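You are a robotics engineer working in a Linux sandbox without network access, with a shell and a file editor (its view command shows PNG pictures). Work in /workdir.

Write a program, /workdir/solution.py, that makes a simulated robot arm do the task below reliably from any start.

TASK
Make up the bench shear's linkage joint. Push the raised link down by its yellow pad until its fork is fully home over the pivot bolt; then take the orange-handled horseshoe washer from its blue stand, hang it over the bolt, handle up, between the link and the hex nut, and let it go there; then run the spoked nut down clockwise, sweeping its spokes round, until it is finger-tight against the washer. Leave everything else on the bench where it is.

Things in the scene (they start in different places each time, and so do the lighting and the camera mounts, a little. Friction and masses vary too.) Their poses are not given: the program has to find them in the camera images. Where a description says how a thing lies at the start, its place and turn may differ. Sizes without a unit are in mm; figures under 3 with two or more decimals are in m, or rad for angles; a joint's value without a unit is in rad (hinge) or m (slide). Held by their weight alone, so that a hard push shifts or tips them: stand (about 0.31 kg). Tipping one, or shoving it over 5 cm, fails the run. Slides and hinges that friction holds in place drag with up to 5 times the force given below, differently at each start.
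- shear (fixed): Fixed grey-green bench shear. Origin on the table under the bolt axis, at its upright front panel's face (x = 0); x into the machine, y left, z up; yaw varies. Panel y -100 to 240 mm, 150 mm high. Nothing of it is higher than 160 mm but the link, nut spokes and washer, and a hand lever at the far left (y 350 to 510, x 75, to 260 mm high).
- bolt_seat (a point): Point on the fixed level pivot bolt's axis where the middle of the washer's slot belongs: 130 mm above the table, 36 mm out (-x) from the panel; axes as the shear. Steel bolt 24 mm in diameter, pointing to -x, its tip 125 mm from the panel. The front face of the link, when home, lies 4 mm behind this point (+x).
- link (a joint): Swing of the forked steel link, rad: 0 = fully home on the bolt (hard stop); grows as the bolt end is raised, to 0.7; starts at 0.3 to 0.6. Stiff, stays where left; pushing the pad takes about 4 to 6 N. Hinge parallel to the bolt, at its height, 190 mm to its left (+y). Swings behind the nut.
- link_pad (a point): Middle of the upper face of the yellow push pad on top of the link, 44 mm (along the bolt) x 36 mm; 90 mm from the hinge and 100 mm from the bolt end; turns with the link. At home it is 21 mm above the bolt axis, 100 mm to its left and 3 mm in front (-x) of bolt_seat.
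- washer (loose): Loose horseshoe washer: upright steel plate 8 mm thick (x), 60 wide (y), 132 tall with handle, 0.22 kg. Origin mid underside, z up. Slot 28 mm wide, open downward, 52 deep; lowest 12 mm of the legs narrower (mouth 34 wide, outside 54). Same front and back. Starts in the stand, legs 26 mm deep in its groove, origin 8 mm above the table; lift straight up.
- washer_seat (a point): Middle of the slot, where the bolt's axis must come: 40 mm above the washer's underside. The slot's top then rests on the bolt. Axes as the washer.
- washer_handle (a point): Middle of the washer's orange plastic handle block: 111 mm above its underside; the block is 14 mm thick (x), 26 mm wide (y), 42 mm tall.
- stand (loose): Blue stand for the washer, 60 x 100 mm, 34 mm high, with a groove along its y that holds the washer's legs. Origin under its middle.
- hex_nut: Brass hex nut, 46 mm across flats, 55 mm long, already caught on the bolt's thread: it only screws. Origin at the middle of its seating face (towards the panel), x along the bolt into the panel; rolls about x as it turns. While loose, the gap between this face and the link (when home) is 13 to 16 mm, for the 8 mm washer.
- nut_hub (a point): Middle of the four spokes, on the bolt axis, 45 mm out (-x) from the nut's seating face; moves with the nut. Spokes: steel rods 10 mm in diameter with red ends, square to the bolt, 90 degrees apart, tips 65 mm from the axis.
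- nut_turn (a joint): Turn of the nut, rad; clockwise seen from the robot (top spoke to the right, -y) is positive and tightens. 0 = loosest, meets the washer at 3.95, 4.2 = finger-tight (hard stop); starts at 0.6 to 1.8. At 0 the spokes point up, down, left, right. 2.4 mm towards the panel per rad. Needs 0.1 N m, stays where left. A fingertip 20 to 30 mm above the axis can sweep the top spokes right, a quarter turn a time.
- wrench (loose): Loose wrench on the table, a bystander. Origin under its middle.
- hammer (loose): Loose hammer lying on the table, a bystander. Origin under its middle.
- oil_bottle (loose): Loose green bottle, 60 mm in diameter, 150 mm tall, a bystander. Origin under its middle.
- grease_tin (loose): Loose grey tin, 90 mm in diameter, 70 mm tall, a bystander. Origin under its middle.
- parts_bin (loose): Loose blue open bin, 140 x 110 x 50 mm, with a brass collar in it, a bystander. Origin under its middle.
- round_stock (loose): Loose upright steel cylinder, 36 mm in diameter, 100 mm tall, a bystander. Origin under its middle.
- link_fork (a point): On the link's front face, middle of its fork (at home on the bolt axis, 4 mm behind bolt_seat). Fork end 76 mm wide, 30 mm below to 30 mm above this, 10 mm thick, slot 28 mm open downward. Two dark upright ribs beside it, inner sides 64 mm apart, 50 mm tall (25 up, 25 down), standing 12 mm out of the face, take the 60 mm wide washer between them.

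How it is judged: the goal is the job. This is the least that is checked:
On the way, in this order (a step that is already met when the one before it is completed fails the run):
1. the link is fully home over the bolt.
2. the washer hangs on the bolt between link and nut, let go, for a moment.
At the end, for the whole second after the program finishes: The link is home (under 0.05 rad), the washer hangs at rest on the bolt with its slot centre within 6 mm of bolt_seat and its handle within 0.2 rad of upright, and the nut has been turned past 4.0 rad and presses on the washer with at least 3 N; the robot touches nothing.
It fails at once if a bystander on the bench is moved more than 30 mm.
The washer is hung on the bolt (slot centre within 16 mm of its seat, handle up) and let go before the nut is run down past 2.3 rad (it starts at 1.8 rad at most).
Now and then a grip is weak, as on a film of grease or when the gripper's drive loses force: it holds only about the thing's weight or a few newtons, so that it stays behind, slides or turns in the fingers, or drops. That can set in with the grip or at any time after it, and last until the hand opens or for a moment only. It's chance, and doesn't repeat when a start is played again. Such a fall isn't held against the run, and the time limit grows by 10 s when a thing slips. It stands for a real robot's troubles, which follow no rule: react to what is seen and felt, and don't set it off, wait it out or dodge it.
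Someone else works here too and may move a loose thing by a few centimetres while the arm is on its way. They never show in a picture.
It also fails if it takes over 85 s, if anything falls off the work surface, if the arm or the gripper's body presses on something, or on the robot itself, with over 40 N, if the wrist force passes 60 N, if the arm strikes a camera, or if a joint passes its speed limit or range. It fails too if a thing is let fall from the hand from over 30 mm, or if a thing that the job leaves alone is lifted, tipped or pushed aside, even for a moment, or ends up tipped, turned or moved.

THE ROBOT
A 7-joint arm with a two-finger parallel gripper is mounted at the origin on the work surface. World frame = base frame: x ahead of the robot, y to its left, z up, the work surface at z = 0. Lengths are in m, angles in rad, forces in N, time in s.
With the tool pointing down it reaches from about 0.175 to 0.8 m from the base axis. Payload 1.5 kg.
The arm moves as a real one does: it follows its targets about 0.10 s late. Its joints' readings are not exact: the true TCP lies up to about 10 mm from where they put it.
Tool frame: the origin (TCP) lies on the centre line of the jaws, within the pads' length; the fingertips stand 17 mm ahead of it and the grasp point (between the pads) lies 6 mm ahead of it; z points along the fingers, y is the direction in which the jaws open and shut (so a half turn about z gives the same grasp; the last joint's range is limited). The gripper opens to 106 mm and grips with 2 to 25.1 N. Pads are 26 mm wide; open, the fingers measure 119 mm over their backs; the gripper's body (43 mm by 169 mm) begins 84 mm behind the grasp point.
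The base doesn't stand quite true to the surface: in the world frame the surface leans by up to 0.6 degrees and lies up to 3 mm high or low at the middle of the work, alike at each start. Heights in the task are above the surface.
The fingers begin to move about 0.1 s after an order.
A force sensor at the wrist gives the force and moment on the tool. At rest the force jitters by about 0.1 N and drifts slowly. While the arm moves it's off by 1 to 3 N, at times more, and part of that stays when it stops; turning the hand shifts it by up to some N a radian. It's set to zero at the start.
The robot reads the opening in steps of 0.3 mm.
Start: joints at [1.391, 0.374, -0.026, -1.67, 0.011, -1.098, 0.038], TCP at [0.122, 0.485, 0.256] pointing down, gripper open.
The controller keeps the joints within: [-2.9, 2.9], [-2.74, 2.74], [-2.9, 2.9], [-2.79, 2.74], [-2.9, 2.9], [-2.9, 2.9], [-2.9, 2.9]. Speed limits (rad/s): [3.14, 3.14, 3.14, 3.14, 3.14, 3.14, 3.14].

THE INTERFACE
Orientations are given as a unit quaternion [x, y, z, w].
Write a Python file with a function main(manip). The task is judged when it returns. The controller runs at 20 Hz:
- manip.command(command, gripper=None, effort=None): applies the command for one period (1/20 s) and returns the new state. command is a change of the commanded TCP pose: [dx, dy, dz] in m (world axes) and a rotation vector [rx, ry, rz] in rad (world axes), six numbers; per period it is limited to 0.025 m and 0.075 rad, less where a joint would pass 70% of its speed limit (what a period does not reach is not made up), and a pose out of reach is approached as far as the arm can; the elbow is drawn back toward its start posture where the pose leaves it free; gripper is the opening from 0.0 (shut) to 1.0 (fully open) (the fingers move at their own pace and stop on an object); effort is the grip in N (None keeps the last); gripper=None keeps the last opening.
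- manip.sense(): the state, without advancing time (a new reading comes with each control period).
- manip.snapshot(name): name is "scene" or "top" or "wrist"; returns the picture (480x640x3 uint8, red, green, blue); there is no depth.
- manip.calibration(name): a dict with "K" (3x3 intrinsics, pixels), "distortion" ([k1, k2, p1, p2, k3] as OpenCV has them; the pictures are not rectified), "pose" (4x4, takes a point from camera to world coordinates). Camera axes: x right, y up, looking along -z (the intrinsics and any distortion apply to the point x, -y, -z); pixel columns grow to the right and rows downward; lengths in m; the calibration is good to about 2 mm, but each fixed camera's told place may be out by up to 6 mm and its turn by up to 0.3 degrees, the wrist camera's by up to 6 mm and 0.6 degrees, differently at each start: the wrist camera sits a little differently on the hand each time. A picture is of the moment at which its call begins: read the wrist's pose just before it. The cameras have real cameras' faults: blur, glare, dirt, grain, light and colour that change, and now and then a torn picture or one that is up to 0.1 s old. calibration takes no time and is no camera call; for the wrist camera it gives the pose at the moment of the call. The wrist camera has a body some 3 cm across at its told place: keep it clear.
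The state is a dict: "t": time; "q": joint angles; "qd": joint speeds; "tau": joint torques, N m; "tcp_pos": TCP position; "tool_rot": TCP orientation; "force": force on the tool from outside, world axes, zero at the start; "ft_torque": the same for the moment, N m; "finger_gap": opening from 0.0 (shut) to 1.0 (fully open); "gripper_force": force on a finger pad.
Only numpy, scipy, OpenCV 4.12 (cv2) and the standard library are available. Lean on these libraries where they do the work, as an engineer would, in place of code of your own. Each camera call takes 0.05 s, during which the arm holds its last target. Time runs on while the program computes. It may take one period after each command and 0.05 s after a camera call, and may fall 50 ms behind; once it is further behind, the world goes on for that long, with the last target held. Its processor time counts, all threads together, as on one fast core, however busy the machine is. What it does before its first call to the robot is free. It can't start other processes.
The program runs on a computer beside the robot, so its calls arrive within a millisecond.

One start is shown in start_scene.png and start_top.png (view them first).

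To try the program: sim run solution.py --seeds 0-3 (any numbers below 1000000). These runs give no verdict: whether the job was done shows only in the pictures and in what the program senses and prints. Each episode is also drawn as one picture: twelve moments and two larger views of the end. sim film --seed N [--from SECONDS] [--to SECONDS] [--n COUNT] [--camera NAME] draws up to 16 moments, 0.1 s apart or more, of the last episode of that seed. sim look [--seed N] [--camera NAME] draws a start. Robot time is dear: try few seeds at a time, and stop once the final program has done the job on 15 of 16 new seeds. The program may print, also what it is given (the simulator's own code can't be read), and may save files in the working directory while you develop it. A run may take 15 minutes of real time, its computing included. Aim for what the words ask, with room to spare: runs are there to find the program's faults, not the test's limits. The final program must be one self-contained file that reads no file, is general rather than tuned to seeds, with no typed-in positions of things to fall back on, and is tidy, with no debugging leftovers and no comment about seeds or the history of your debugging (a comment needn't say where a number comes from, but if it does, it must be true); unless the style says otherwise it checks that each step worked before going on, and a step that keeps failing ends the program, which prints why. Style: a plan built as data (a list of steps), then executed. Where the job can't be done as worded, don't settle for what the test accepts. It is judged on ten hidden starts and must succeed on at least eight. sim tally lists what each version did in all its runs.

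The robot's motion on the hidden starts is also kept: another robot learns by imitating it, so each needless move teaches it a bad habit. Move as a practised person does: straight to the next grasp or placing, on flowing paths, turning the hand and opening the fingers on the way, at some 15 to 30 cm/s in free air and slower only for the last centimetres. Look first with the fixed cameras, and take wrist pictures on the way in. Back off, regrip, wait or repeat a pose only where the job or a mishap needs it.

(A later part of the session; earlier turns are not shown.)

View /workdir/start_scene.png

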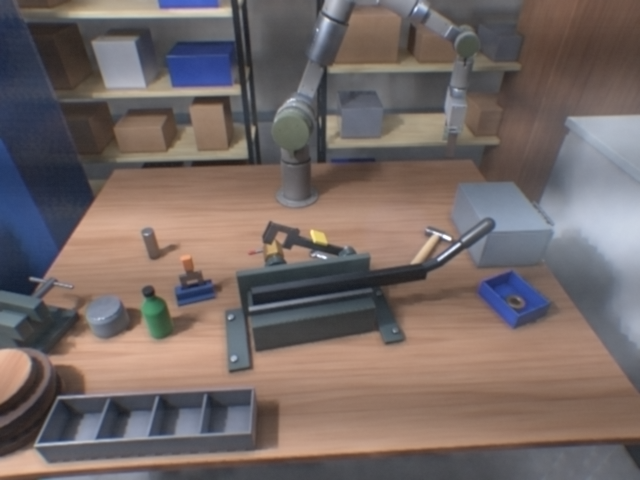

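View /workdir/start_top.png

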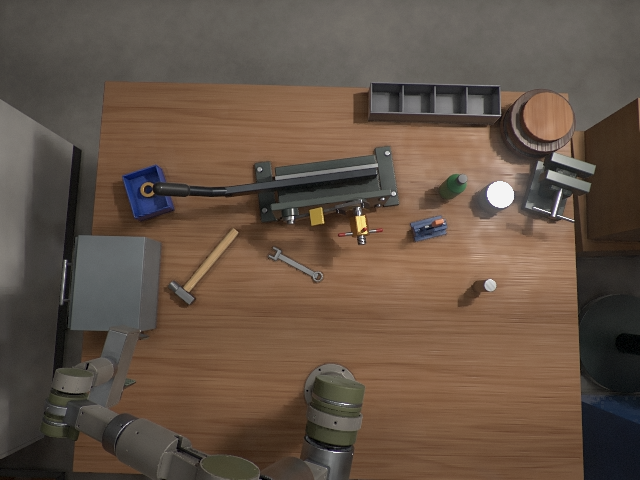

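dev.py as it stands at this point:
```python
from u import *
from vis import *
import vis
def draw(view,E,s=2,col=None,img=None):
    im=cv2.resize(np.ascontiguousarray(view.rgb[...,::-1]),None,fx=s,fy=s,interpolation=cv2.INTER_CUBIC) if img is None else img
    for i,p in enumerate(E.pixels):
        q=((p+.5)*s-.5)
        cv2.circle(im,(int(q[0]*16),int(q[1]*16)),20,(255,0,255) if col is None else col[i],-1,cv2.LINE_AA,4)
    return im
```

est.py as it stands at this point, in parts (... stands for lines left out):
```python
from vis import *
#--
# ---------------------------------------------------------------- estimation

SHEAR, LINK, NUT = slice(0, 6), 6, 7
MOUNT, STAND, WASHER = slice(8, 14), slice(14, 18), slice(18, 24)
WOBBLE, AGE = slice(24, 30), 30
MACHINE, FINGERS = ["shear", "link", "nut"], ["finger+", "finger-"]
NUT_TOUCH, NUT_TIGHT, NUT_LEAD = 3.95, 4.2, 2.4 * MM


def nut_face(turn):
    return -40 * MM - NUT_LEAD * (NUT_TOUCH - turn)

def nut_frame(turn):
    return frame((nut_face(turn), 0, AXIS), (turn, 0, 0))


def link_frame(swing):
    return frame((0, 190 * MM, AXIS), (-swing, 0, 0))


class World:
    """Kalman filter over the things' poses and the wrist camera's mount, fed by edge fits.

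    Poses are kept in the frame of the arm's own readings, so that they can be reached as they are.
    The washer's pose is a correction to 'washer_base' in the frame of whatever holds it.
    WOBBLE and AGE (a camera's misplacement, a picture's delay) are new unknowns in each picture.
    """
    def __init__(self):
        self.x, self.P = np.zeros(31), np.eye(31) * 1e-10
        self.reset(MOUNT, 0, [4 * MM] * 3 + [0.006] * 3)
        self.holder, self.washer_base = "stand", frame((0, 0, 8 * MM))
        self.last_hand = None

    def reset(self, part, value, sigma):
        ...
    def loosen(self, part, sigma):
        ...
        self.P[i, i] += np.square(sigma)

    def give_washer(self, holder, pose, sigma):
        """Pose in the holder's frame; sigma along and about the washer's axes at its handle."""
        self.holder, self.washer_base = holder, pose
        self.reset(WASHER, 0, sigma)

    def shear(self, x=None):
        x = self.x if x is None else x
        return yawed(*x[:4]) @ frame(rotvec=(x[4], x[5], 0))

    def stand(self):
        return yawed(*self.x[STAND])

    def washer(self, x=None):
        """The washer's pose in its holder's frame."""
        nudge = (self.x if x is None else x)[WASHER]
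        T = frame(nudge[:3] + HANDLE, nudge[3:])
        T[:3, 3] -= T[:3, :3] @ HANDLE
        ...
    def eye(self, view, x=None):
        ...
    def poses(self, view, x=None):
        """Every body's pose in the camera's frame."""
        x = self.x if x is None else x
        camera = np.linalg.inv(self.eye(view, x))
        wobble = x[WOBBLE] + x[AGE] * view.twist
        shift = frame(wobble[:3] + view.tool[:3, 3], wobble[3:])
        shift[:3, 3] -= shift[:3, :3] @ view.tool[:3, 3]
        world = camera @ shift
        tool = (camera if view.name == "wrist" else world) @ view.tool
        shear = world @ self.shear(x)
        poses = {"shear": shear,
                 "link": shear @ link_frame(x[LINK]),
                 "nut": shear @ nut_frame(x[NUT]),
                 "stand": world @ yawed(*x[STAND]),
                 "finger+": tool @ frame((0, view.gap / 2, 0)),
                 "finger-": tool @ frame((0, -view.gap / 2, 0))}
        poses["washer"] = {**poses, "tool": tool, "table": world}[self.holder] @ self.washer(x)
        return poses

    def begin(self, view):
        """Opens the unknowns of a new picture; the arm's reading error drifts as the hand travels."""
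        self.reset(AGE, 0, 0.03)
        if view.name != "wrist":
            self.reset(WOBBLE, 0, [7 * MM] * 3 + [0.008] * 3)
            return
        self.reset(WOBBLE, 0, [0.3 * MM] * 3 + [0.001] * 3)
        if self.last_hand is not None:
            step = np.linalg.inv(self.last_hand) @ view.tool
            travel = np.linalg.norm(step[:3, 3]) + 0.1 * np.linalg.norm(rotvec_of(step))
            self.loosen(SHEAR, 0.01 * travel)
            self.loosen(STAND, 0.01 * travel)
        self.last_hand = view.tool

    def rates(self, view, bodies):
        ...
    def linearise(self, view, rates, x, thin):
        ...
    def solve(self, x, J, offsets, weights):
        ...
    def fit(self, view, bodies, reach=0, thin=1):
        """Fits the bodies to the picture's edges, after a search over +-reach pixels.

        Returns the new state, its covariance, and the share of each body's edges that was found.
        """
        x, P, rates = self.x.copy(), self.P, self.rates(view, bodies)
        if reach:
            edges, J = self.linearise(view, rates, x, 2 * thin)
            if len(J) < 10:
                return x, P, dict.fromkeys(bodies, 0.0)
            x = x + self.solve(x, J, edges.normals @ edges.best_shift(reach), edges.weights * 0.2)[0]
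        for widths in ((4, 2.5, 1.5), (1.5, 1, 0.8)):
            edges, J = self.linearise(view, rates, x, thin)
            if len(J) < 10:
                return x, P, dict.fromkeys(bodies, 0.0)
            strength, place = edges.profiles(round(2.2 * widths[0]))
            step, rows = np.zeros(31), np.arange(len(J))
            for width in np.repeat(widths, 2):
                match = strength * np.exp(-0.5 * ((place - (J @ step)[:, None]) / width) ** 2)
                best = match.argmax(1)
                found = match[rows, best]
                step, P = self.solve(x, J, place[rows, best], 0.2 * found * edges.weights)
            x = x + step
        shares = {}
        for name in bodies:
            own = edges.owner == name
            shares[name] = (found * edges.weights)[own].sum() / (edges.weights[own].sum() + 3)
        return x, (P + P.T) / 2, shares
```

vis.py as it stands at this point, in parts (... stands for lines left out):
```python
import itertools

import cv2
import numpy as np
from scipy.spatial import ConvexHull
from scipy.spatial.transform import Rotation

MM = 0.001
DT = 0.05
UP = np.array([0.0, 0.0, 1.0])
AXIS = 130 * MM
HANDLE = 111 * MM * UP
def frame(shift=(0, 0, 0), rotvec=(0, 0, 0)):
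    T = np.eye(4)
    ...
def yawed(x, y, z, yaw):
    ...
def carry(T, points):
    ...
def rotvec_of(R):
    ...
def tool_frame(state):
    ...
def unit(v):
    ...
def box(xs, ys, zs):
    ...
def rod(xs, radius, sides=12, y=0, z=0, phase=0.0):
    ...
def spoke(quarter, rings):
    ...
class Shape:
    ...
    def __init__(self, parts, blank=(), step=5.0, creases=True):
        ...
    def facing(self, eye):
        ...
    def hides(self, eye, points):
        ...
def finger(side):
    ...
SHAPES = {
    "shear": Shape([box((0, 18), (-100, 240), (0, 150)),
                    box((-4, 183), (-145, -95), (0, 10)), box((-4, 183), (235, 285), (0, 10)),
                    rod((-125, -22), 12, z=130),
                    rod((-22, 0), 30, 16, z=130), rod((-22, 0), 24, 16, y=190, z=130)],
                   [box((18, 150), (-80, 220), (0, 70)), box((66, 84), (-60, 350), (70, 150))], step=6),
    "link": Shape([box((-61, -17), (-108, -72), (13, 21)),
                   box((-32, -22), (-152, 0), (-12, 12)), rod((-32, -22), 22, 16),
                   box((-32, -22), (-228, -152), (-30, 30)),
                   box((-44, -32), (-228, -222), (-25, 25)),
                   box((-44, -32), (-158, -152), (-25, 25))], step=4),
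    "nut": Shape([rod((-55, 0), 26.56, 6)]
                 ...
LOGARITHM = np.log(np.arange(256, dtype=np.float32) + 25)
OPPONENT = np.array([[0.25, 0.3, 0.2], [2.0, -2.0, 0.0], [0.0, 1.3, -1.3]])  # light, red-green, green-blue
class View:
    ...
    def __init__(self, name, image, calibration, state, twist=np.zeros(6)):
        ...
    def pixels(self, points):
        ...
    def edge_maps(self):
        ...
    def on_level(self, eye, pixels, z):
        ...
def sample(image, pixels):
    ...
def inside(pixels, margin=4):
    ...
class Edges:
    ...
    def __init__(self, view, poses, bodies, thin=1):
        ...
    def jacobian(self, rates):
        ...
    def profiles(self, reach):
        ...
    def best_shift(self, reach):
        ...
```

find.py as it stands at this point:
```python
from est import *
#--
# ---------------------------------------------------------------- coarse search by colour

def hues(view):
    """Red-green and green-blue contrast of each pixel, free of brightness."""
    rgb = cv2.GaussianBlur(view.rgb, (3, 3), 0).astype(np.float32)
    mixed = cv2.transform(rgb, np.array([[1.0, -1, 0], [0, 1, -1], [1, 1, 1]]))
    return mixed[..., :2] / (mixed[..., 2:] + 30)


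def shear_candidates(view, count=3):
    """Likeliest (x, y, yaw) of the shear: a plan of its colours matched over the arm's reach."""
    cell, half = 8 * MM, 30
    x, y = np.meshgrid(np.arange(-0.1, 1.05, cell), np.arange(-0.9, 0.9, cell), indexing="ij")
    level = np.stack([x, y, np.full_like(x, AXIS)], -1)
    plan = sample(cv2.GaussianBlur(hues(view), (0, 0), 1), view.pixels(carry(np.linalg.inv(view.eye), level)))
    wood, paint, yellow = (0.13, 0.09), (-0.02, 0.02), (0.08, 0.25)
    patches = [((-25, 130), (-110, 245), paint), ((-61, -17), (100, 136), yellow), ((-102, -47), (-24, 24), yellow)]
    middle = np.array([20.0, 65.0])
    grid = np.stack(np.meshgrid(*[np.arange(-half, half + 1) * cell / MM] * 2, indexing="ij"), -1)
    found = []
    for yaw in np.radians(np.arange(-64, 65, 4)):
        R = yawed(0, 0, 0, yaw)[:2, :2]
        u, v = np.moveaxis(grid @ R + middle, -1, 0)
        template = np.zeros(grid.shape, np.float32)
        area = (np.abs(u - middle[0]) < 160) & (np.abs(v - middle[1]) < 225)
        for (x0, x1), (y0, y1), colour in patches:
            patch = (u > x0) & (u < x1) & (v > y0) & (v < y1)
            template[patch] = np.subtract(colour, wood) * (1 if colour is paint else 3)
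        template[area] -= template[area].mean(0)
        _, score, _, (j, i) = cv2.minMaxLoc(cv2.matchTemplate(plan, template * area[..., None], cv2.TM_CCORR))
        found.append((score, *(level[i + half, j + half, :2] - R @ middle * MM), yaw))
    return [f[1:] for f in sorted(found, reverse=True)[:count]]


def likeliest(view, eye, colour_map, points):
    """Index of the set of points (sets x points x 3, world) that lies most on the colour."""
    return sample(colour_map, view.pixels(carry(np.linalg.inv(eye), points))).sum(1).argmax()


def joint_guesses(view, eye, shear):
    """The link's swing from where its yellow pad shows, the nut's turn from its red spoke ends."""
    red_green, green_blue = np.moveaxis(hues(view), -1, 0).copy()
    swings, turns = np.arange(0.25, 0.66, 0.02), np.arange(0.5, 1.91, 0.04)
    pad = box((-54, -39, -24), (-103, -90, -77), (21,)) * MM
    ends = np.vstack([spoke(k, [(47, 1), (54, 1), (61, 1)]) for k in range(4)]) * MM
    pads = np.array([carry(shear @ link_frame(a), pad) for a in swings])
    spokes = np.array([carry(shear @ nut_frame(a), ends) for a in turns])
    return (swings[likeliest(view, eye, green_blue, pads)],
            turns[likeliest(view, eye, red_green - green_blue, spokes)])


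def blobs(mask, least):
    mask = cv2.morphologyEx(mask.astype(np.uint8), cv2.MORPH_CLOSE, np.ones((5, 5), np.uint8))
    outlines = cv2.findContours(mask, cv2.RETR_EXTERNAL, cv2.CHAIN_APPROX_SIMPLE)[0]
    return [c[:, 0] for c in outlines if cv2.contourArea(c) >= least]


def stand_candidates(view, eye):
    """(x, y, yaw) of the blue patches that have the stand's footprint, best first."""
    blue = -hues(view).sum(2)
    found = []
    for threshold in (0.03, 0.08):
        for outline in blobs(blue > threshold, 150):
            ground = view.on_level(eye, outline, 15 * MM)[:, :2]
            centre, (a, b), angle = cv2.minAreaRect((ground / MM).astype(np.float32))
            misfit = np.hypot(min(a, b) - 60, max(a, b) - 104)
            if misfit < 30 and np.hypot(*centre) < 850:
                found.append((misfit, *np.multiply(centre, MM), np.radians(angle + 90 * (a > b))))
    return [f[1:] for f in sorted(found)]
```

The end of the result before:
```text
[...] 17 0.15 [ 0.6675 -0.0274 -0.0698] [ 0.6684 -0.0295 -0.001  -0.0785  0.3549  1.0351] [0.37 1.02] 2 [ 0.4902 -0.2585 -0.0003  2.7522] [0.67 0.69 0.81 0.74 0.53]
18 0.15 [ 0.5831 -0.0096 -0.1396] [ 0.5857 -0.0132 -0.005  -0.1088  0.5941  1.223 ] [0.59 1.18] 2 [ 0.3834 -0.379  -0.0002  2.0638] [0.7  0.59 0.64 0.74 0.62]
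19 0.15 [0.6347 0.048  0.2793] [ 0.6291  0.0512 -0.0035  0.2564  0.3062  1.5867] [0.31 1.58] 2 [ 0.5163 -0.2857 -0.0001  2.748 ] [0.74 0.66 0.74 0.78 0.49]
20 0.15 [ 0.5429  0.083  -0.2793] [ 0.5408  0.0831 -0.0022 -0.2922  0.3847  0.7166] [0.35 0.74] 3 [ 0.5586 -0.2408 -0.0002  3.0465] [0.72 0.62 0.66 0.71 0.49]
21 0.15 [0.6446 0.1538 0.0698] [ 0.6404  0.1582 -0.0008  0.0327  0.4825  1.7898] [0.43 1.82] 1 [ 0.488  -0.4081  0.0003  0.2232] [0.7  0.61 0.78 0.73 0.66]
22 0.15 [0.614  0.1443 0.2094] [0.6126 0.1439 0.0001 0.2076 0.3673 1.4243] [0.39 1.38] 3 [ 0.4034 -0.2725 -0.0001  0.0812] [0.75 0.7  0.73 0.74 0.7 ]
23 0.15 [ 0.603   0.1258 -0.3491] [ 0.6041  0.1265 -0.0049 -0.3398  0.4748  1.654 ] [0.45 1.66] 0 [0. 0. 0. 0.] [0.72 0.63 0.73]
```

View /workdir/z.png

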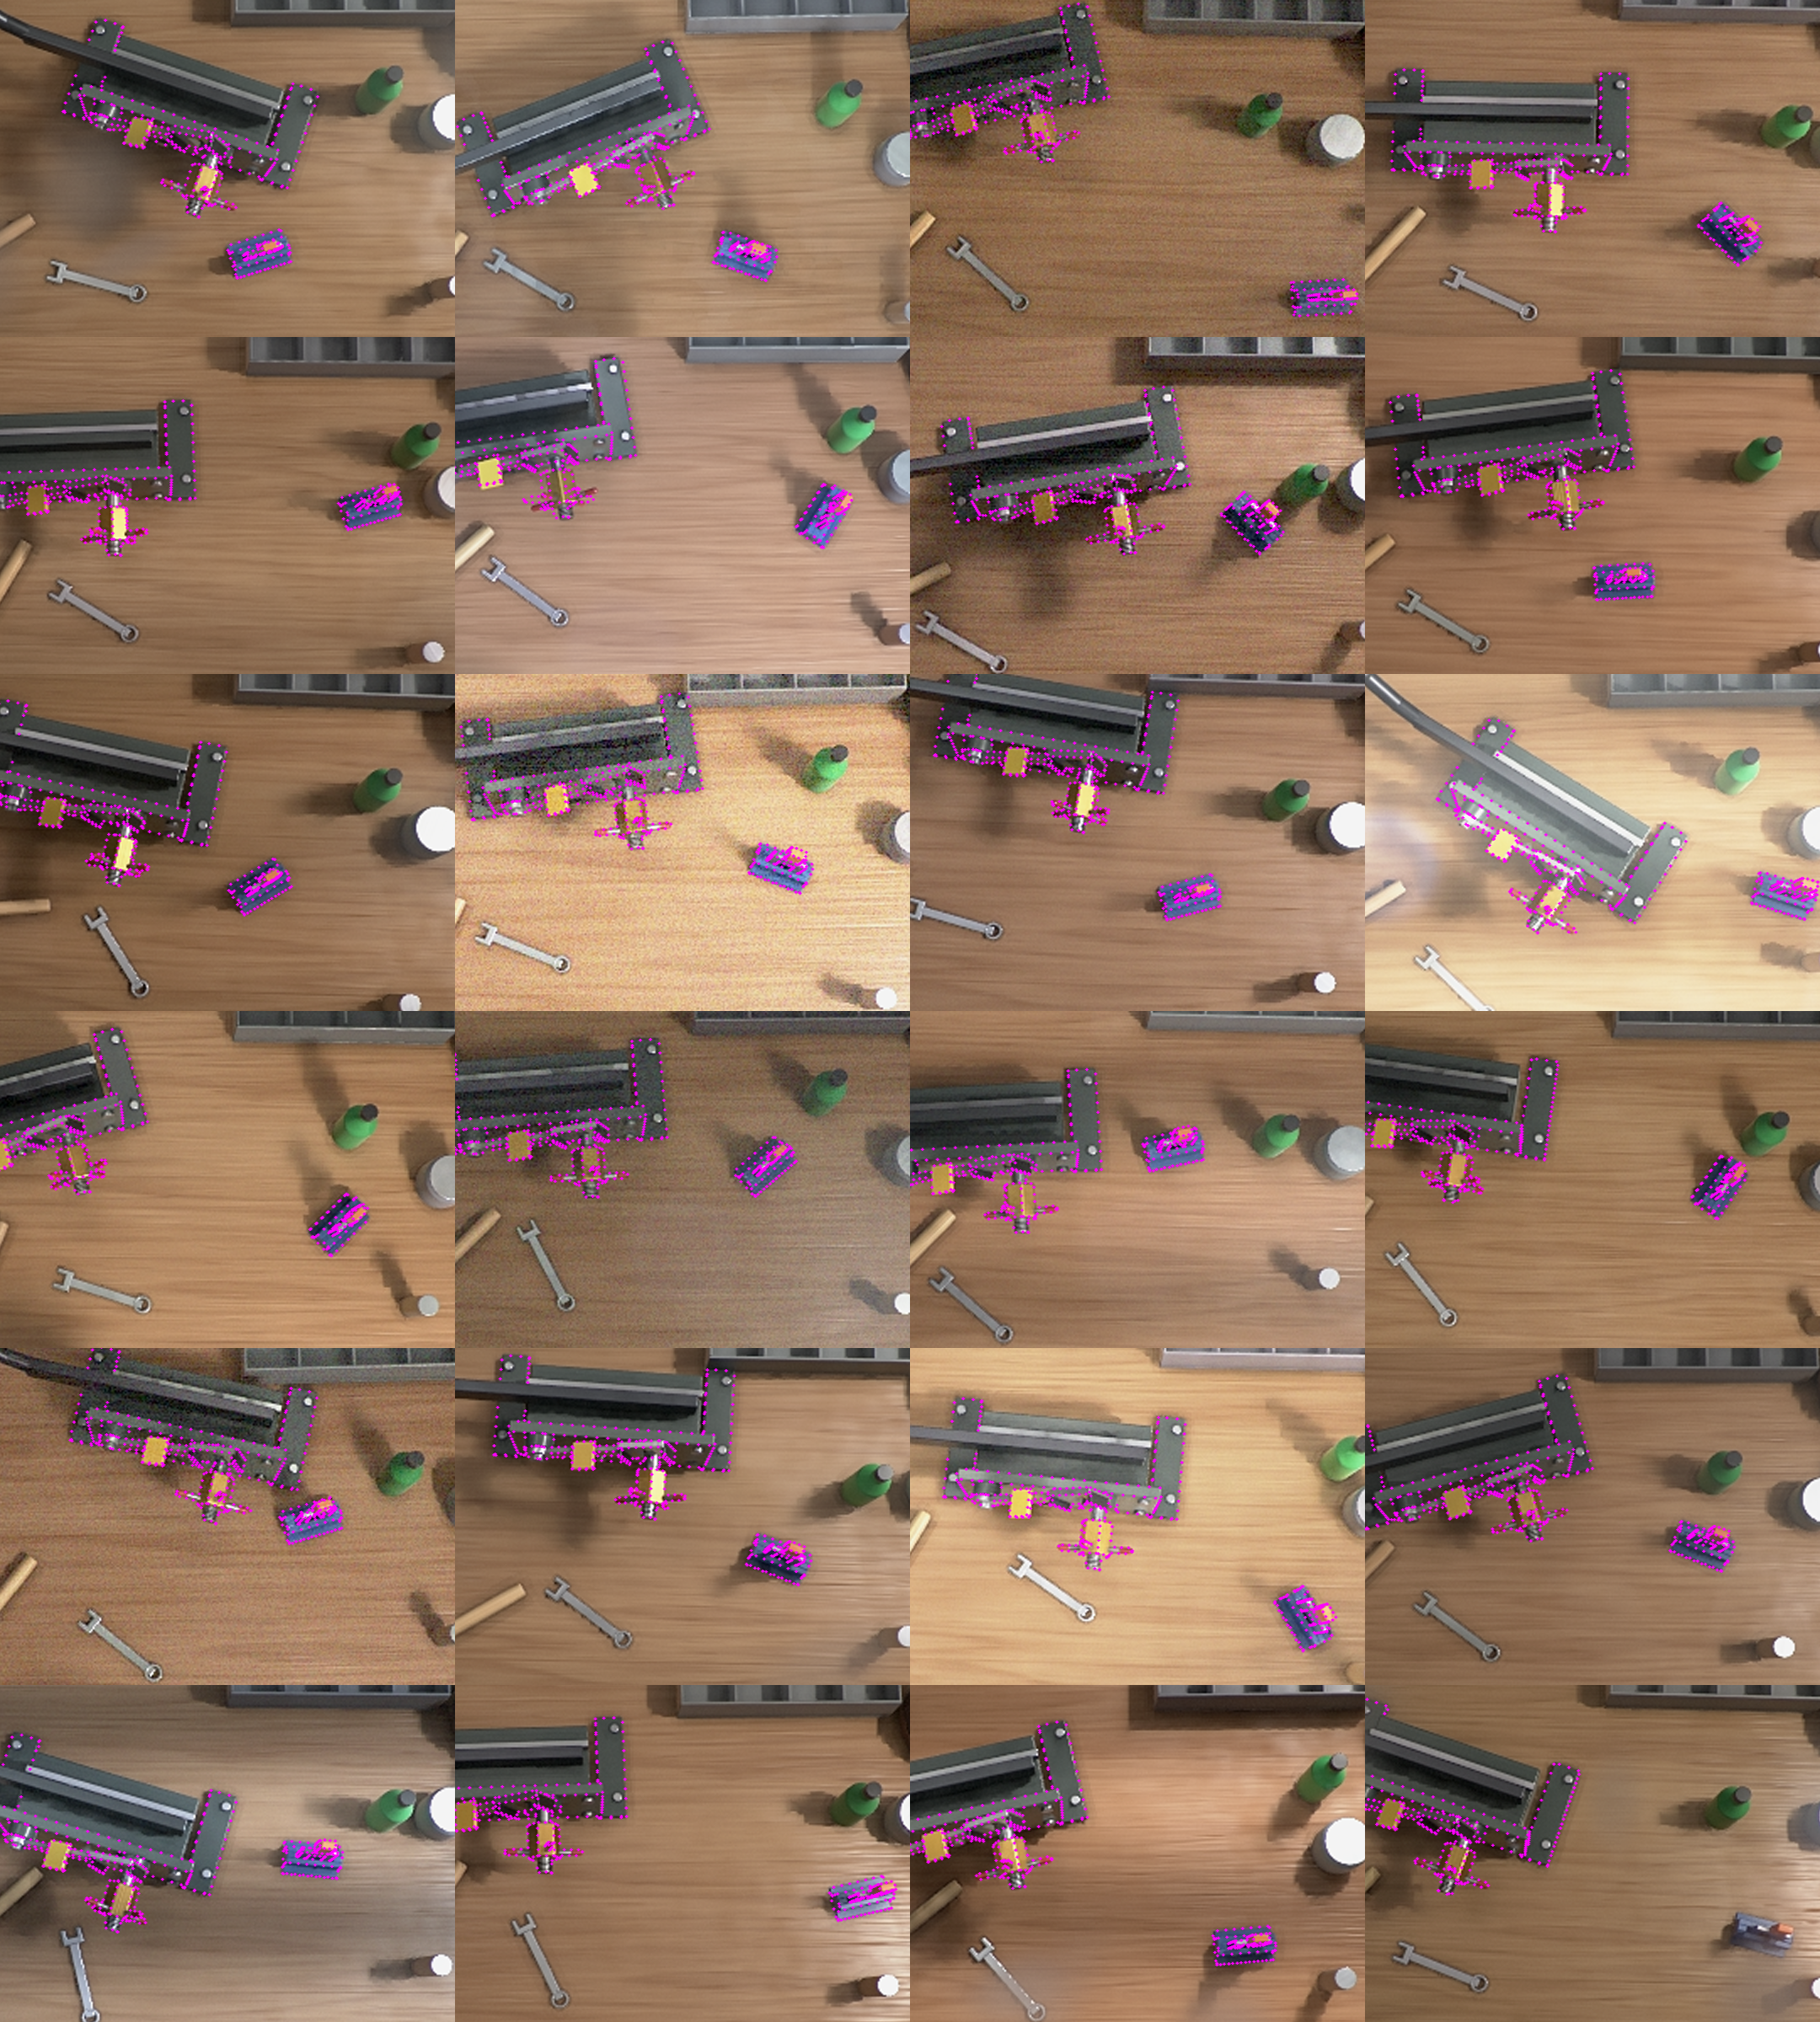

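```bash
cd /workdir; python3 - <<'E'
s=open('est.py').read()
s=s.replace('''    def shear(self, x=None):
        x = self.x if x is None else x
        return yawed(*x[:4]) @ frame(rotvec=(x[4], x[5], 0))

    def stand(self):
        return yawed(*self.x[STAND])
''','''    def on_table(self, place, x=None):
        """Pose of a thing at (x, y, z, yaw), leaning as the table does."""
        lean = (self.x if x is None else x)[LEAN]
        return frame(place[:3], (*lean, 0)) @ yawed(0, 0, 0, place[3])

    def shear(self):
        return self.on_table(self.x[SHEAR])

    def stand(self):
        return self.on_table(self.x[STAND])
''')
s=s.replace("SHEAR, LINK, NUT = slice(0, 6), 6, 7","SHEAR, LEAN, LINK, NUT = slice(0, 4), slice(4, 6), 6, 7")
s=s.replace("world @ self.shear(x)","world @ self.on_table(x[SHEAR], x)").replace("world @ yawed(*x[STAND])","world @ self.on_table(x[STAND], x)")
s=s.replace("            self.loosen(STAND, 0.01 * travel)","            self.loosen(STAND, 0.01 * travel)\n            self.loosen(LEAN, 0.01 * travel)")
s=s.replace("        self.holder, self.washer_base = \"stand\", frame((0, 0, 8 * MM))\n","        self.reset(LEAN, 0, 0.009)\n        self.washer_in_stand()\n")
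s=s.replace('''    def on_table(''','''    def washer_in_stand(self):
        self.give_washer("stand", frame((0, 0, 8 * MM)), [1.5 * MM, 1.5 * MM, 0.2 * MM, 0.002, 0.015, 0.015])

    def on_table(''',1)
a=s.index('    def fit(');b=s.index('        for widths in')
s=s[:a]+'''    def fit(self, view, bodies, thin=1):
        """Fits the bodies to the picture's edges, first searching as far as they may be from where expected."""
        x, rates = self.x.copy(), self.rates(view, bodies)
        nothing = Fit(x, self.P, dict.fromkeys(bodies, 0.0))
        edges, J = self.linearise(view, rates, x, thin)
        if len(J) < 10:
            return nothing
        reach = round(min(50, 3 * np.sqrt(np.quantile(((J @ self.P) * J).sum(1), 0.8))))
        if reach > 5:
            x = x + self.solve(x, J, edges.normals @ edges.best_shift(reach), edges.weights * 0.05)[0]
            edges, J = self.linearise(view, rates, x, thin)
'''+s[b:]
a=s.index('        for widths in')
s=s[:a]+'''        for widths in ((4, 2.5, 1.5), (1.5, 1, 0.8)):
            if widths[0] < 4:
                edges, J = self.linearise(view, rates, x, thin)
            if len(J) < 10:
                return nothing
            strength, place = edges.profiles(round(2.2 * widths[0]))
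            step, rows = np.zeros(31), np.arange(len(J))
            for width in np.repeat(widths, 2):
                match = strength * np.exp(-0.5 * ((place - (J @ step)[:, None]) / width) ** 2)
                best = match.argmax(1)
                found = match[rows, best] * edges.weights
                step, P = self.solve(x, J, place[rows, best], 0.12 * found)
            x = x + step
        own = {name: edges.owner == name for name in bodies}
        return Fit(x, (P + P.T) / 2, {name: found[i].sum() / (edges.weights[i].sum() + 3) for name, i in own.items()})

    def accept(self, fit, **least):
        """Takes over a fit if enough of each named body's edges were found."""
        good = all(fit.found[name] >= share for name, share in least.items())
        if good:
            self.x, self.P = fit.x, fit.P
        return good
'''
s=s.replace('''class World''','''class Fit(NamedTuple):
    x: np.ndarray
    P: np.ndarray
    found: dict  # for each body, the share of its edges that the picture shows


class World''')
s=s.replace('"finger+", "finger-"]','"finger_a", "finger_b"]').replace('"finger+"','"finger_a"').replace('"finger-"','"finger_b"')
open('est.py','w').write(s)
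s=open('vis.py').read()
s=s.replace('"finger+"','"finger_a"').replace('"finger-"','"finger_b"')
s=s.replace("import itertools\n","import copy\nimport itertools\nfrom collections import deque\nfrom typing import Callable, NamedTuple\n")
open('vis.py','w').write(s)
s=open('find.py').read()
a=s.index('def stand_candidates')
s=s[:a]+'''def stand_candidates(view, eye, facing):
    """(x, y, yaw) of the bluish patches with the stand's footprint, best first; yaw as near 'facing' as can be."""
    warmth = cv2.transform(hues(view), np.ones((1, 2)))
    found = []
    for threshold in (-0.06, 0.0, 0.07):
        for outline in blobs(warmth < threshold, 150):
            ground = view.on_level(eye, outline, 15 * MM)[:, :2]
            centre, (a, b), angle = cv2.minAreaRect((ground / MM).astype(np.float32))
            misfit = np.hypot(min(a, b) - 60, max(a, b) - 104)
            if misfit < 25 and np.hypot(*centre) < 850:
                yaw = facing + wrapped(np.radians(angle + 90 * (a > b)) - facing, np.pi)
                found.append((misfit, *np.multiply(centre, MM), yaw))
    return [f[1:] for f in sorted(found)]
'''
open('find.py','w').write(s)
s=open('vis.py').read()
s=s.replace('''def unit(''','''def wrapped(angle, period=2 * np.pi):
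    return (angle + period / 2) % period - period / 2


def unit(''')
open('vis.py','w').write(s)
E
cat > mot.py <<'E'
from find import *
#--
# ---------------------------------------------------------------- motion

LAG = 0.11
FAST, ACCELERATION, TURN_RATE = 0.26, 0.7, 1.35
TIP, HALF_FINGER = 17 * MM, 13 * MM
POINT_DOWN = np.array([[0.0, -1, 0], [-1, 0, 0], [0, 0, -1]])  # jaws along x, camera on the -y side


class Via(NamedTuple):
    """A point of a route, with what holds on the way to it."""
    position: np.ndarray
    speed: float = FAST
    blend: float = 0.0  # the corner is rounded from this far before the point
    turn: bool = True  # the hand may turn
    look: bool = False  # wrist pictures are taken
    jaws: float = None  # opening, m


def heading(pose):
    """Direction of the tool's x axis on the table, continuous over the last joint's range."""
    azimuth = np.arctan2(pose[1, 3], pose[0, 3])
    return azimuth + wrapped(np.arctan2(pose[0, 1], -pose[1, 1]) - azimuth)


def turned(start, goal, share):
    """Orientation on the way from start to goal, going round the way the last joint can."""
    swing = heading(goal) - heading(start)
    rest = rotvec_of(yawed(0, 0, 0, -swing) @ goal @ start.T * np.pad(np.ones((3, 3)), (0, 1))
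                     if False else yawed(0, 0, 0, -swing)[:3, :3] @ goal[:3, :3] @ start[:3, :3].T)
    return (yawed(0, 0, 0, share * swing) @ frame(rotvec=share * rest))[:3, :3] @ start[:3, :3]


def schedule(points, vias, turn_angle, end_speed):
    """Times a route with rounded corners.

    Returns sample times, each sample's weights on the points, its leg, and the share of the turn done.
    """
    corner = np.eye(len(points))
    lengths = np.linalg.norm(np.diff(points, axis=0), axis=1) + 1e-6
    blends = np.array([0] + [v.blend for v in vias[:-1]] + [0])
    room = np.minimum(1, lengths / (blends[:-1] + blends[1:] + 1e-9))
    u = np.linspace(0, 1, 21)[1:, None]
    weights, legs = [corner[:1]], [0]
    for i in range(len(vias)):
        end = corner[i + 1] + (corner[i] - corner[i + 1]) * blends[i + 1] * room[i] / lengths[i]
        weights.append((1 - u) * weights[-1][-1] + u * end)
        legs += [i] * 20
        if blends[i + 1]:
            out = corner[i + 1] + (corner[i + 2] - corner[i + 1]) * blends[i + 1] * room[i + 1] / lengths[i + 1]
            weights.append((1 - u) ** 2 * end + 2 * u * (1 - u) * corner[i + 1] + u ** 2 * out)
            legs += [i] * 10 + [i + 1] * 10
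    weights, legs = np.vstack(weights), np.array(legs)
    keep = np.r_[True, np.linalg.norm(np.diff(weights @ points, axis=0), axis=1) > 1e-7]
    keep[[1, 2]] = True
    weights, legs = weights[keep], legs[keep]
    steps = np.diff(weights @ points, axis=0)
    ds = np.linalg.norm(steps, axis=1) + 1e-7
    bend = np.linalg.norm(np.diff(unit(steps), axis=0), axis=1) / (ds[1:] + ds[:-1]) * 2
    turning = np.array([v.turn for v in vias])[legs[1:]]
    limit = np.array([v.speed for v in vias])[legs]
    limit[1:][turning] = np.minimum(limit[1:][turning], ds[turning].sum() * TURN_RATE / (1.15 * turn_angle + 1e-6))
    limit[1:-1] = np.minimum(limit[1:-1], np.sqrt(ACCELERATION / (bend + 1e-6)))
    limit[0], limit[-1] = 0, end_speed
    gain = 2 * ACCELERATION * np.r_[0, np.cumsum(ds)]
    speed = np.sqrt(np.maximum(0, np.minimum(np.minimum.accumulate(limit ** 2 - gain) + gain,
                                             np.minimum.accumulate((limit ** 2 + gain)[::-1])[::-1] - gain)))
    dt = 2 * ds / (speed[1:] + speed[:-1] + 1e-6)
    clock = np.cumsum(dt * turning) - dt * turning / 2
    total = (dt * turning).sum()
    progress = np.cumsum(dt * turning * np.clip(np.minimum(clock, total - clock) / 0.4, 0.01, 1))
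    return np.r_[0, np.cumsum(dt)], weights, legs, np.r_[0, progress / (progress[-1] + 1e-12)]


class Arm:
    def __init__(self, manip):
        self.manip, self.state = manip, manip.sense()
        self.wanted = tool_frame(self.state)
        self.sent = self.wanted.copy()
        self.trim = np.zeros(3)  # added to the target to make up for sag and friction
        self.trail = deque([(self.state["t"], *self.position)], maxlen=8)
        self.twist, self.tare = np.zeros(6), np.zeros(3)
        self.chores = deque()  # picture work, done one piece per control period

    @property
    def position(self):
        return np.array(self.state["tcp_pos"])

    @property
    def pose(self):
        return tool_frame(self.state)

    @property
    def gap(self):
        return self.state["finger_gap"] * 106 * MM

    @property
    def force(self):
        return np.array(self.state["force"]) - self.tare

    def zero_force(self):
        self.tare = np.array(self.state["force"])

    def note(self, state):
        before, elapsed = self.pose, state["t"] - self.state["t"]
        self.state = state
        if elapsed > 0:
            self.twist = np.r_[self.position - before[:3, 3], rotvec_of(self.pose @ np.linalg.inv(before))] / elapsed

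    def tick(self, jaws=None, free=False):
        """One control period toward the wanted pose."""
        shift = self.wanted[:3, 3] + self.trim - self.sent[:3, 3]
        turn = rotvec_of(self.wanted @ np.linalg.inv(self.sent))
        shift *= min(1, 0.0249 / (np.linalg.norm(shift) + 1e-12))
        turn *= min(1, 0.0749 / (np.linalg.norm(turn) + 1e-12))
        self.sent[:3, :3] = frame(rotvec=turn)[:3, :3] @ self.sent[:3, :3]
        self.sent[:3, 3] += shift
        self.note(self.manip.command([*shift, *turn], None if jaws is None else jaws / (106 * MM), 25.0))
        self.trail.append((self.state["t"], *self.wanted[:3, 3]))
        if free and np.linalg.norm(self.twist[:3]) < 0.12:
            times, *coordinates = np.array(self.trail).T
            due = np.array([np.interp(self.state["t"] - LAG, times, c) for c in coordinates])
            self.trim += 0.12 * np.clip(due - self.position, -3 * MM, 3 * MM)
        if self.chores:
            self.chores.popleft()()

    def hold(self, seconds, jaws=None):
        for _ in range(round(seconds / DT)):
            self.tick(jaws)

    def finish_chores(self):
        while self.chores:
            self.tick()

    def picture(self, name):
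        self.note(self.manip.sense())
        state, calibration = self.state, self.manip.calibration(name)
        return View(name, self.manip.snapshot(name), calibration, state, self.twist * (name == "wrist"))

    def travel(self, route, look=None, stop=None, end_speed=0.0):
        """Follows route() -> (vias, final orientation), bending it as the estimates behind it change.

        Returns False if stop() ended it early.
        """
        start = self.wanted.copy()

        def current():
            vias, orientation = route()
            goal = frame(vias[-1].position)
            goal[:3, :3] = orientation
            return vias, np.array([start[:3, 3]] + [v.position for v in vias]), goal

        vias, points, goal = current()
        angle = np.hypot(heading(goal) - heading(start), np.linalg.norm(goal[:3, 2] - start[:3, 2]))
        times, weights, legs, shares = schedule(points, vias, angle, end_speed)
        clock, then, last_look, pace = 0.0, self.manip.sense()["t"] - DT, -1.0, 1.0
        while True:
            now = self.manip.sense()["t"]
            _, fresh_points, fresh_goal = current()
            change = fresh_points - points
            points += change * min(0.4, 5 * MM / (np.abs(change).max() + 1e-9))
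            swing = rotvec_of(fresh_goal @ np.linalg.inv(goal))
            goal[:3, :3] = frame(rotvec=swing * min(0.4, 0.04 / (np.linalg.norm(swing) + 1e-9)))[:3, :3] @ goal[:3, :3]
            owing = np.linalg.norm(change[-1]) + 0.04 * np.linalg.norm(swing)
            pace += 0.5 * (np.clip(2 - owing / (3 * MM + 0.008 * (times[-1] - clock) ** 2), 0, 1) - pace)
            clock, then = min(clock + pace * min(now - then, 2 * DT), times[-1]), now
            via = vias[legs[min(np.searchsorted(times, clock), len(legs) - 1)]]
            due = look and via.look and not self.chores and now - last_look > 0.32 and abs(self.twist[5]) < 0.6
            ahead = clock + (DT / 2 if due else 0)  # the arm holds its target during a picture
            self.wanted[:3, 3] = np.array([np.interp(ahead, times, w) for w in weights.T]) @ points
            self.wanted[:3, :3] = turned(start, goal, np.interp(ahead, times, shares))
            self.tick(via.jaws, free=clock > 0.5)
            if due:
                look()
                last_look = now
            if stop and stop():
                return False
            if clock >= times[-1] and (owing < 1 * MM or end_speed):
                return True

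    def push_along(self, path, speed, hard_stop=None):
        """Drives the fingertip along a path (dense points) against whatever drags on it.

        With hard_stop, the index at which one is due, it presses on until that is felt.
        Returns the index reached (fractional) and whether it ended against a stop.
        """
        tangents = unit(np.gradient(path, axis=0))
        s = np.r_[0, np.cumsum(np.linalg.norm(np.diff(path, axis=0), axis=1))]
        end = s[-1] if hard_stop is None else np.interp(hard_stop, np.arange(len(s)), s)
        recent, drag, v = deque(maxlen=4), 0.0, 0.03
        for _ in range(160):
            i = np.linalg.norm(path - self.position, axis=1).argmin()
            miss = path[i] - self.position
            done = s[i] - miss @ tangents[i]
            load = -self.force @ tangents[i]
            recent.append(done)
            if end - done > 8 * MM:
                drag += 0.4 * (load - drag)
            stalled = len(recent) == 4 and done - recent[0] < 0.7 * MM
            blocked = np.linalg.norm(self.force) > 38 or (
                hard_stop is not None and end - done < 8 * MM and stalled and load > drag + 8)
            if blocked or done > s[-1] - 2 * MM:
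                break
            v = min(v + 0.02, speed, max(0.025 if load < 25 else 0.015, 4 * (end - done - 3 * MM)))
            lead = tangents[min(np.searchsorted(s, done + v * LAG), len(s) - 1)]
            self.wanted[:3, 3] += v * DT * lead + 0.25 * (miss - (miss @ tangents[i]) * tangents[i])
            self.tick()
        return np.interp(done, s, np.arange(len(s))), blocked
E
python3 - <<'E'
s=open('/workdir/mot.py').read()
a=s.index("    rest = rotvec_of(");b=s.index("    return (yawed(0, 0, 0, share")
s=s[:a]+"    rest = rotvec_of(yawed(0, 0, 0, -swing) @ goal @ np.linalg.inv(start))\n"+s[b:]
open('/workdir/mot.py','w').write(s)
E
cat > job.py <<'E'
from mot import *
#--
# ---------------------------------------------------------------- the job

class Setback(Exception):
    """A step did not work; 'resume' names the step to go on with (None: the same one again)."""

    def __init__(self, reason, resume=None):
        super().__init__(reason)
        self.resume = resume


def pad_touch(swing):
    """TCP in the shear's frame when the shut fingers' leading corner is on the link's pad."""
    return carry(link_frame(swing), np.array([-39, -100, 21]) * MM) + (0, HALF_FINGER, TIP)


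def spoke_touch(lean, turn):
    """TCP in the shear's frame when the shut fingers touch a spoke leaning this far right of upright."""
    if lean < 0:
        right, up = 60 * np.sin(lean) - 5, 60 * np.cos(lean) - 12
    else:
        right, up = 48 * np.sin(lean) - 5 * np.cos(lean), 48 * np.cos(lean) + 5 * np.sin(lean)
    return np.array([nut_face(turn) - 45 * MM, HALF_FINGER - right * MM, AXIS + up * MM + TIP])


class Job:
    def __init__(self, manip):
        self.arm, self.world = Arm(manip), World()
        self.seen = dict.fromkeys(["machine", "stand", "washer"], -1.0)  # when the wrist camera last saw each

    # ------------------------------------------------------------ looking

    def look(self, *studies):
        """Takes a wrist picture and queues the studies of it."""
        time, view = self.arm.state["t"], self.arm.picture("wrist")
        self.world.begin(view)
        for study in studies:
            self.arm.chores.append(lambda study=study: study(view, time))

    def look_now(self, *studies):
        self.arm.finish_chores()
        self.look(*studies)
        self.arm.finish_chores()

    def study_fingers(self, view, time):
        self.world.accept(self.world.fit(view, FINGERS), finger_a=0.3, finger_b=0.3)

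    def study_machine(self, view, time):
        if self.world.accept(self.world.fit(view, MACHINE), shear=0.25, link=0.3, nut=0.3):
            self.seen["machine"] = time

    def study_stand(self, view, time):
        """Follows the stand, or finds it anew if it has been moved."""
        world = self.world
        place = world.x[STAND].copy()
        for x, y, yaw in stand_candidates(view, world.eye(view), place[3])[:1]:
            moved = np.hypot(x - place[0], y - place[1]) + 0.05 * abs(yaw - place[3])
            if 8 * MM < moved < 0.15:
                world = copy.deepcopy(world)
                world.reset(STAND, (x, y, place[2], yaw), (8 * MM, 8 * MM, 2 * MM, 0.08))
                world.washer_in_stand()
        if self.world.accept(world.fit(view, ["stand", "washer"]), stand=0.4, washer=0.25):
            self.seen["stand"] = time

    def study_washer(self, view, time):
        if self.world.holder == "tool":
            self.world.loosen(WASHER, (0, 0.3 * MM, 0.5 * MM, 0.004, 0, 0))
        if self.world.accept(self.world.fit(view, ["washer"]), washer=0.25):
            self.seen["washer"] = time

    def find_shear(self, view):
        world, fits = self.world, []
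        world.reset(LINK, 0.45, 0.1)
        world.reset(NUT, 1.2, 0.1)
        for x, y, yaw in shear_candidates(view):
            world.reset(SHEAR, (x, y, 0, yaw), (0.012, 0.012, 0.004, 0.05))
            fits.append(world.fit(view, ["shear"]))
        best = max(fits, key=lambda fit: fit.found["shear"])
        world.x = best.x
        swing, turn = joint_guesses(view, view.eye, view.eye @ world.poses(view)["shear"])
        world.reset(LINK, swing, 0.05)
        world.reset(NUT, turn, 0.1)
        return world.accept(world.fit(view, MACHINE), shear=0.42, nut=0.36)

    def find_stand(self, view):
        world = self.world
        for x, y, yaw in stand_candidates(view, view.eye, world.x[SHEAR][3])[:4]:
            world.reset(STAND, (x, y, world.x[SHEAR][2], yaw), (8 * MM, 8 * MM, 3 * MM, 0.1))
            if world.accept(world.fit(view, ["stand", "washer"]), stand=0.42, washer=0.3):
                return True
        return False

    def at_shear(self, point):
        return carry(self.world.shear(), point)

    def square_to(self, pose):
        return pose[:3, :3] @ POINT_DOWN

    def bumped(self, limit=12):
        return np.linalg.norm(self.arm.force) > limit

    # ------------------------------------------------------------ steps

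    def survey(self):
        view = self.arm.picture("top")
        self.world.begin(view)
        if not self.find_shear(view):
            raise Setback("the shear is not to be seen")
        if not self.find_stand(view):
            view = self.arm.picture("scene")
            self.world.begin(view)
            if not self.find_stand(view):
                raise Setback("the washer's stand is not to be seen")
        self.world.loosen(SHEAR, (4 * MM, 4 * MM, 2 * MM, 0.01))
        self.world.loosen(STAND, (4 * MM, 4 * MM, 2 * MM, 0.03))
        self.look(self.study_fingers)

    def push_link(self):
        arm, world = self.arm, self.world
        began, here = arm.state["t"], arm.position

        def route():
            swing = world.x[LINK]
            near = self.at_shear(pad_touch(swing + 0.08))
            above = self.at_shear(pad_touch(swing + 0.08) + (0, 20 * MM, 85 * MM))
            crest = np.r_[(here[:2] + above[:2]) / 2, above[2] + 10 * MM]
            return [Via(crest, blend=0.15, jaws=0), Via(above, blend=0.06, look=True),
                    Via(near, 0.11, turn=False, look=True)], self.square_to(world.shear())

        arm.travel(route, lambda: self.look(self.study_machine), end_speed=0.04)
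        arm.finish_chores()
        if self.seen["machine"] < began:
            raise Setback("the wrist camera does not show the link")
        arm.zero_force()
        swings = np.linspace(world.x[LINK] + 0.15, -0.1, 150)
        path = self.at_shear([pad_touch(a) for a in swings])
        index, blocked = arm.push_along(path, 0.07, hard_stop=np.abs(swings).argmin())
        swing = np.interp(index, np.arange(len(swings)), swings)
        print(f"link pushed to {swing:.3f} rad with {np.linalg.norm(arm.force):.0f} N")
        if not blocked or swing > 0.045:
            world.reset(LINK, max(swing, 0), 0.05)
            raise Setback("the link has not reached its stop")
        world.reset(LINK, 0, 0.004)

    def grasp_washer(self):
        arm, world = self.arm, self.world
        here = arm.position

        def washer():
            return world.stand() @ world.washer()

        def route():
            grasp = carry(washer(), HANDLE - 2 * MM * UP)
            clear = self.at_shear((0, 0, 0.255))[2]
            return [Via(np.r_[here[:2], clear], 0.2, 0.05, turn=False),
                    Via(np.r_[grasp[:2], clear], FAST, 0.075, look=True, jaws=55 * MM),
                    Via(grasp + 45 * MM * UP, 0.16, turn=False, look=True),
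                    Via(grasp, 0.09, turn=False, look=True)], self.square_to(world.stand())

        def look():
            far = np.linalg.norm(arm.position[:2] - world.x[STAND][:2]) > 0.16
            self.look(*([self.study_machine] if far else [self.study_stand]))

        arm.travel(route, look)
        arm.hold(0.05)
        self.look(self.study_fingers)
        for _ in range(30):
            gap = arm.gap
            arm.tick(0)
            if arm.state["gripper_force"] > 5 and abs(arm.gap - gap) < 0.5 * MM:
                break
        held = np.linalg.inv(arm.pose) @ washer()
        handle, roll = carry(held, HANDLE), rotvec_of(POINT_DOWN.T @ held[:3, :3])[0]
        print("in hand", handle, rotvec_of(POINT_DOWN.T @ held[:3, :3]), arm.gap, arm.force)
        if not 11 * MM < arm.gap < 17 * MM:
            raise Setback("the jaws have not closed on the handle")
        base = np.eye(4)
        base[:3, :3] = POINT_DOWN @ frame(rotvec=(roll, 0, 0))[:3, :3]
        base[:3, 3] = handle * (1, 0, 1) - base[:3, :3] @ HANDLE
        world.give_washer("tool", base, (0.4 * MM, 0.7 * MM, 1 * MM, 0.005, 0.005, 0.005))

    def hand_for_washer(self, height, nudge=(0, 0)):
        """Tool pose that holds the washer upright in the gap, its underside at this height."""
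        world = self.world
        middle = (nut_face(world.x[NUT]) - 32 * MM) / 2
        return world.shear() @ frame((middle + nudge[0], nudge[1], height)) @ np.linalg.inv(world.washer())

    def carry_washer(self):
        arm, world = self.arm, self.world
        here = arm.position

        def route():
            over, entry = self.hand_for_washer(0.21), self.hand_for_washer(0.168)
            way = over[:3, 3] - here
            crest = here + way * (*[np.clip(1 - 0.15 / np.linalg.norm(way[:2]), 0.05, 0.4)] * 2, 1)
            return [Via(here + 55 * MM * UP, 0.14, 0.02, turn=False), Via(crest, FAST, 0.05, look=True),
                    Via(over[:3, 3], FAST, 0.035, look=True),
                    Via(entry[:3, 3], 0.06, turn=False, look=True)], entry[:3, :3]

        def look():
            near = np.linalg.norm(arm.position[:2] - self.hand_for_washer(0)[:2, 3]) < 0.1
            self.look(*([self.study_machine] if near else []), self.study_washer)

        arm.travel(route, look, end_speed=0.03)

    def hang_washer(self):
        arm, world = self.arm, self.world
        arm.zero_force()

        def route():
            return [Via(self.hand_for_washer(0.138)[:3, 3], 0.04), Via(self.hand_for_washer(0.098)[:3, 3], 0.08),
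                    Via(self.hand_for_washer(0.082)[:3, 3], 0.025)], self.hand_for_washer(0)[:3, :3]

        arm.travel(route, stop=lambda: arm.force[2] > 4)
        placed = np.linalg.inv(world.shear()) @ arm.pose @ world.washer()
        print("washer stopped at", placed[:3, 3], arm.force)
        if placed[2, 3] > 0.095:
            raise Setback("the washer has caught on the way down", "none")
        arm.wanted[:3, 3] = arm.position
        for _ in range(20):
            arm.tick(30 * MM)
            if arm.gap > 22 * MM:
                break
        world.give_washer("shear", frame((placed[0, 3], 0, 90 * MM)), (1.5 * MM, 1.5 * MM, 0.5 * MM, 0.03, 0.02, 0.02))

    def run_nut(self):
        arm, world = self.arm, self.world
        last = NUT_TIGHT - np.pi  # lean of the spoke that is pushed up to the stop
        for spoke_number in (1, 2):
            offset = spoke_number * np.pi / 2
            here = carry(np.linalg.inv(world.shear()), arm.position)

            def route():
                lean = world.x[NUT] - offset
                touch = spoke_touch(lean, world.x[NUT])
                top = AXIS + 78 * MM + TIP
                if spoke_number == 1:
                    away = [Via(self.at_shear(here + (0, 0, 48 * MM)), 0.2, 0.015)]
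                else:
                    away = [Via(self.at_shear((touch[0], here[1] + 8 * MM, top)), 0.2, 0.025, look=True)]
                return away + [Via(self.at_shear((touch[0], touch[1] + 12 * MM, top)), 0.2, 0.018, look=True, jaws=0),
                               Via(self.at_shear(touch + (0, 11 * MM, 0)), 0.12, 0.006),
                               Via(self.at_shear(touch + (0, 4 * MM, 0)), 0.06)], self.square_to(world.shear())

            arm.travel(route, lambda: self.look(self.study_machine, self.study_washer), end_speed=0.04)
            arm.zero_force()
            leans = np.linspace(world.x[NUT] - offset - 0.1, last + (0.15 if spoke_number == 2 else 0.04), 200)
            path = self.at_shear([spoke_touch(a, a + offset) for a in leans])
            index, blocked = arm.push_along(path, 0.1, np.abs(leans - last).argmin() if spoke_number == 2 else None)
            turn = np.interp(index, np.arange(len(leans)), leans) + offset
            print(f"nut swept to {turn:.3f} rad with {np.linalg.norm(arm.force):.0f} N", blocked)
            world.reset(NUT, turn, 0.08)

    def withdraw(self):
        arm = self.arm
        here = arm.position
        arm.travel(lambda: ([Via(here + 0.09 * UP, 0.2)], arm.wanted[:3, :3]))
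        arm.hold(0.1)
        self.look_now(self.study_machine, self.study_washer)
        print("end", self.world.x[[LINK, NUT]], self.world.washer()[:3, 3])


def main(manip):
    job = Job(manip)
    for step in (job.survey, job.push_link, job.grasp_washer, job.carry_washer, job.hang_washer, job.run_nut, job.withdraw):
        print(step.__name__, job.arm.state["t"])
        step()
E
cat > tail.py <<'E'


# ---- dev logging
import pickle, time as _time, os as _os
_main = main
LOG = {'s': [], 'v': [], 'f': [], 'c': []}
_fit = World.fit
def _lfit(self, view, bodies, *a, **k):
    t = _time.process_time()
    f = _fit(self, view, bodies, *a, **k)
    LOG['f'].append(dict(k=len(LOG['v']) - 1, bodies=bodies, x0=self.x.copy(), P0=self.P.copy(), x=f.x.copy(), found=f.found, holder=self.holder, base=self.washer_base.copy(), twist=view.twist, cpu=_time.process_time() - t))
    return f
World.fit = _lfit
class _M:
    def __init__(self, m): self.m = m
    def sense(self): return self.m.sense()
    def calibration(self, n): return self.m.calibration(n)
    def snapshot(self, n):
        s, c = self.m.sense(), self.m.calibration(n); im = self.m.snapshot(n); LOG['v'].append((n, s, c, im)); return im
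    def command(self, c, g=None, e=None):
        s = self.m.command(c, g, e); LOG['s'].append(s); LOG['c'].append((c, g)); return s
def main(manip):
    np.set_printoptions(precision=4, suppress=True, linewidth=160)
    name = 'r%d' % (int(_time.time() * 1000) % 10**7)
    print('LOG', name)
    try: _main(_M(manip))
    finally: pickle.dump(LOG, open('/workdir/d/%s.pkl' % name, 'wb'))
E
cat > build.sh <<'E'
(cat head.py 2>/dev/null; cat vis.py; for f in est find mot job; do echo; echo; sed '1,/^#--$/d' $f.py; done) > solution.py
cat solution.py tail.py > run.py
E
cat > an.py <<'E'
import sys
from dev import *
from job import *
def load(n): return pickle.load(open(f'd/{n}.pkl','rb'))
def world(f,x='x'):
    w=World();w.x=f[x].copy();w.P=f['P0'].copy();w.holder=f['holder'];w.washer_base=f['base'];return w
def view(L,f):
    n,s,c,im=L['v'][f['k']];return View(n,im,c,s,f['twist'])
def table(L):
    for f in L['f']:
        x=f['x'];print(f['k'],'%.2f'%L['v'][f['k']][1]['t'],' '.join(f'{k[:5]}:{v:.2f}' for k,v in f['found'].items()),'cpu%.0f'%(f['cpu']*1e3),'v%.2f'%np.linalg.norm(f['twist'][:3]),'age%.3f'%x[30],end=' ')
        b=f['bodies'][0]
        print(*((x[:6]*1e3).round(1),x[6:8].round(3)) if b=='shear' else ((x[8:14]*1e3).round(1),) if b[0]=='f' else ((x[14:18]*1e3).round(1),(x[18:24]*1e3).round(1)))
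def sheet(L,ks=None,n=4,s=1,out='z.png'):
    I={}
    for f in L['f']:
        if ks is not None and f['k'] not in ks: continue
        v=view(L,f);im=draw(v,Edges(v,world(f).poses(v),f['bodies']),s,img=I.get(f['k']) if v.name=='wrist' else None);I[f['k']]=im
        cv2.putText(im,f"{f['k']} t={L['v'][f['k']][1]['t']:.2f}",(5,20),0,.7,(0,255,0),2)
    I=list(I.values());I+=[I[0]*0]*(-len(I)%n)
    cv2.imwrite(out,np.vstack([np.hstack(I[i:i+n]) for i in range(0,len(I),n)]))
def trace(L,a,b,step=1):
    S=np.linalg.inv(world([f for f in L['f'] if f['bodies'][0]=='shear' and (f['k']==0 or L['v'][f['k']][1]['t']<b)][-1]).shear())
    for s in L['s'][::step]:
        if a<=s['t']<=b: print('%.2f'%s['t'],(carry(S,s['tcp_pos'])*1e3).round(1),(S[:3,:3]@s['force']).round(1),(S[:3,:3]@s['ft_torque']).round(2),'gap %.1f'%(s['finger_gap']*106),'gf %.1f'%s['gripper_force'])
if __name__=='__main__':
    L=load(sys.argv[1])
    if len(sys.argv)==2: table(L);sheet(L,n=5)
    elif sys.argv[2]=='t': trace(L,*map(float,sys.argv[3:5]),*map(int,sys.argv[5:]))
    else: sheet(L,list(map(int,sys.argv[2:])),2,2)
E
sh build.sh; sim run run.py --seeds 1
```

```text
seed 1: ran (20.29 s, 0.14 s of it while the program computed)
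  peaks (forces smoothed over 0.04 s; joint_speed as a share of its limit): {'wrist_N': 40.9, 'joint_speed': 0.24}
  printed:
    LOG r6999298
    survey 0.0
    push_link 0.1917
    link pushed to 0.003 rad with 30 N
    grasp_washer 4.6417
    in hand [ 0.0004 -0.0004 -0.0014] [ 0.0007 -0.0025  0.0003] 0.013848612945838838 [0.8964 0.7431 0.0858]
    carry_washer 7.9417
    hang_washer 10.3417
    washer stopped at [-0.039  -0.0005  0.09  ] [-0.9921  0.6883  5.6167]
    run_nut 12.3917
    nut swept to 2.645 rad with 3 N False
    nut swept to 4.307 rad with 40 N True
    withdraw 17.9417
    end [-0.0021  4.295 ] [-0.0399 -0.0027  0.09  ]
seed 1 drawn, picture: /workdir/pics/film_5_1.png
1 run
```

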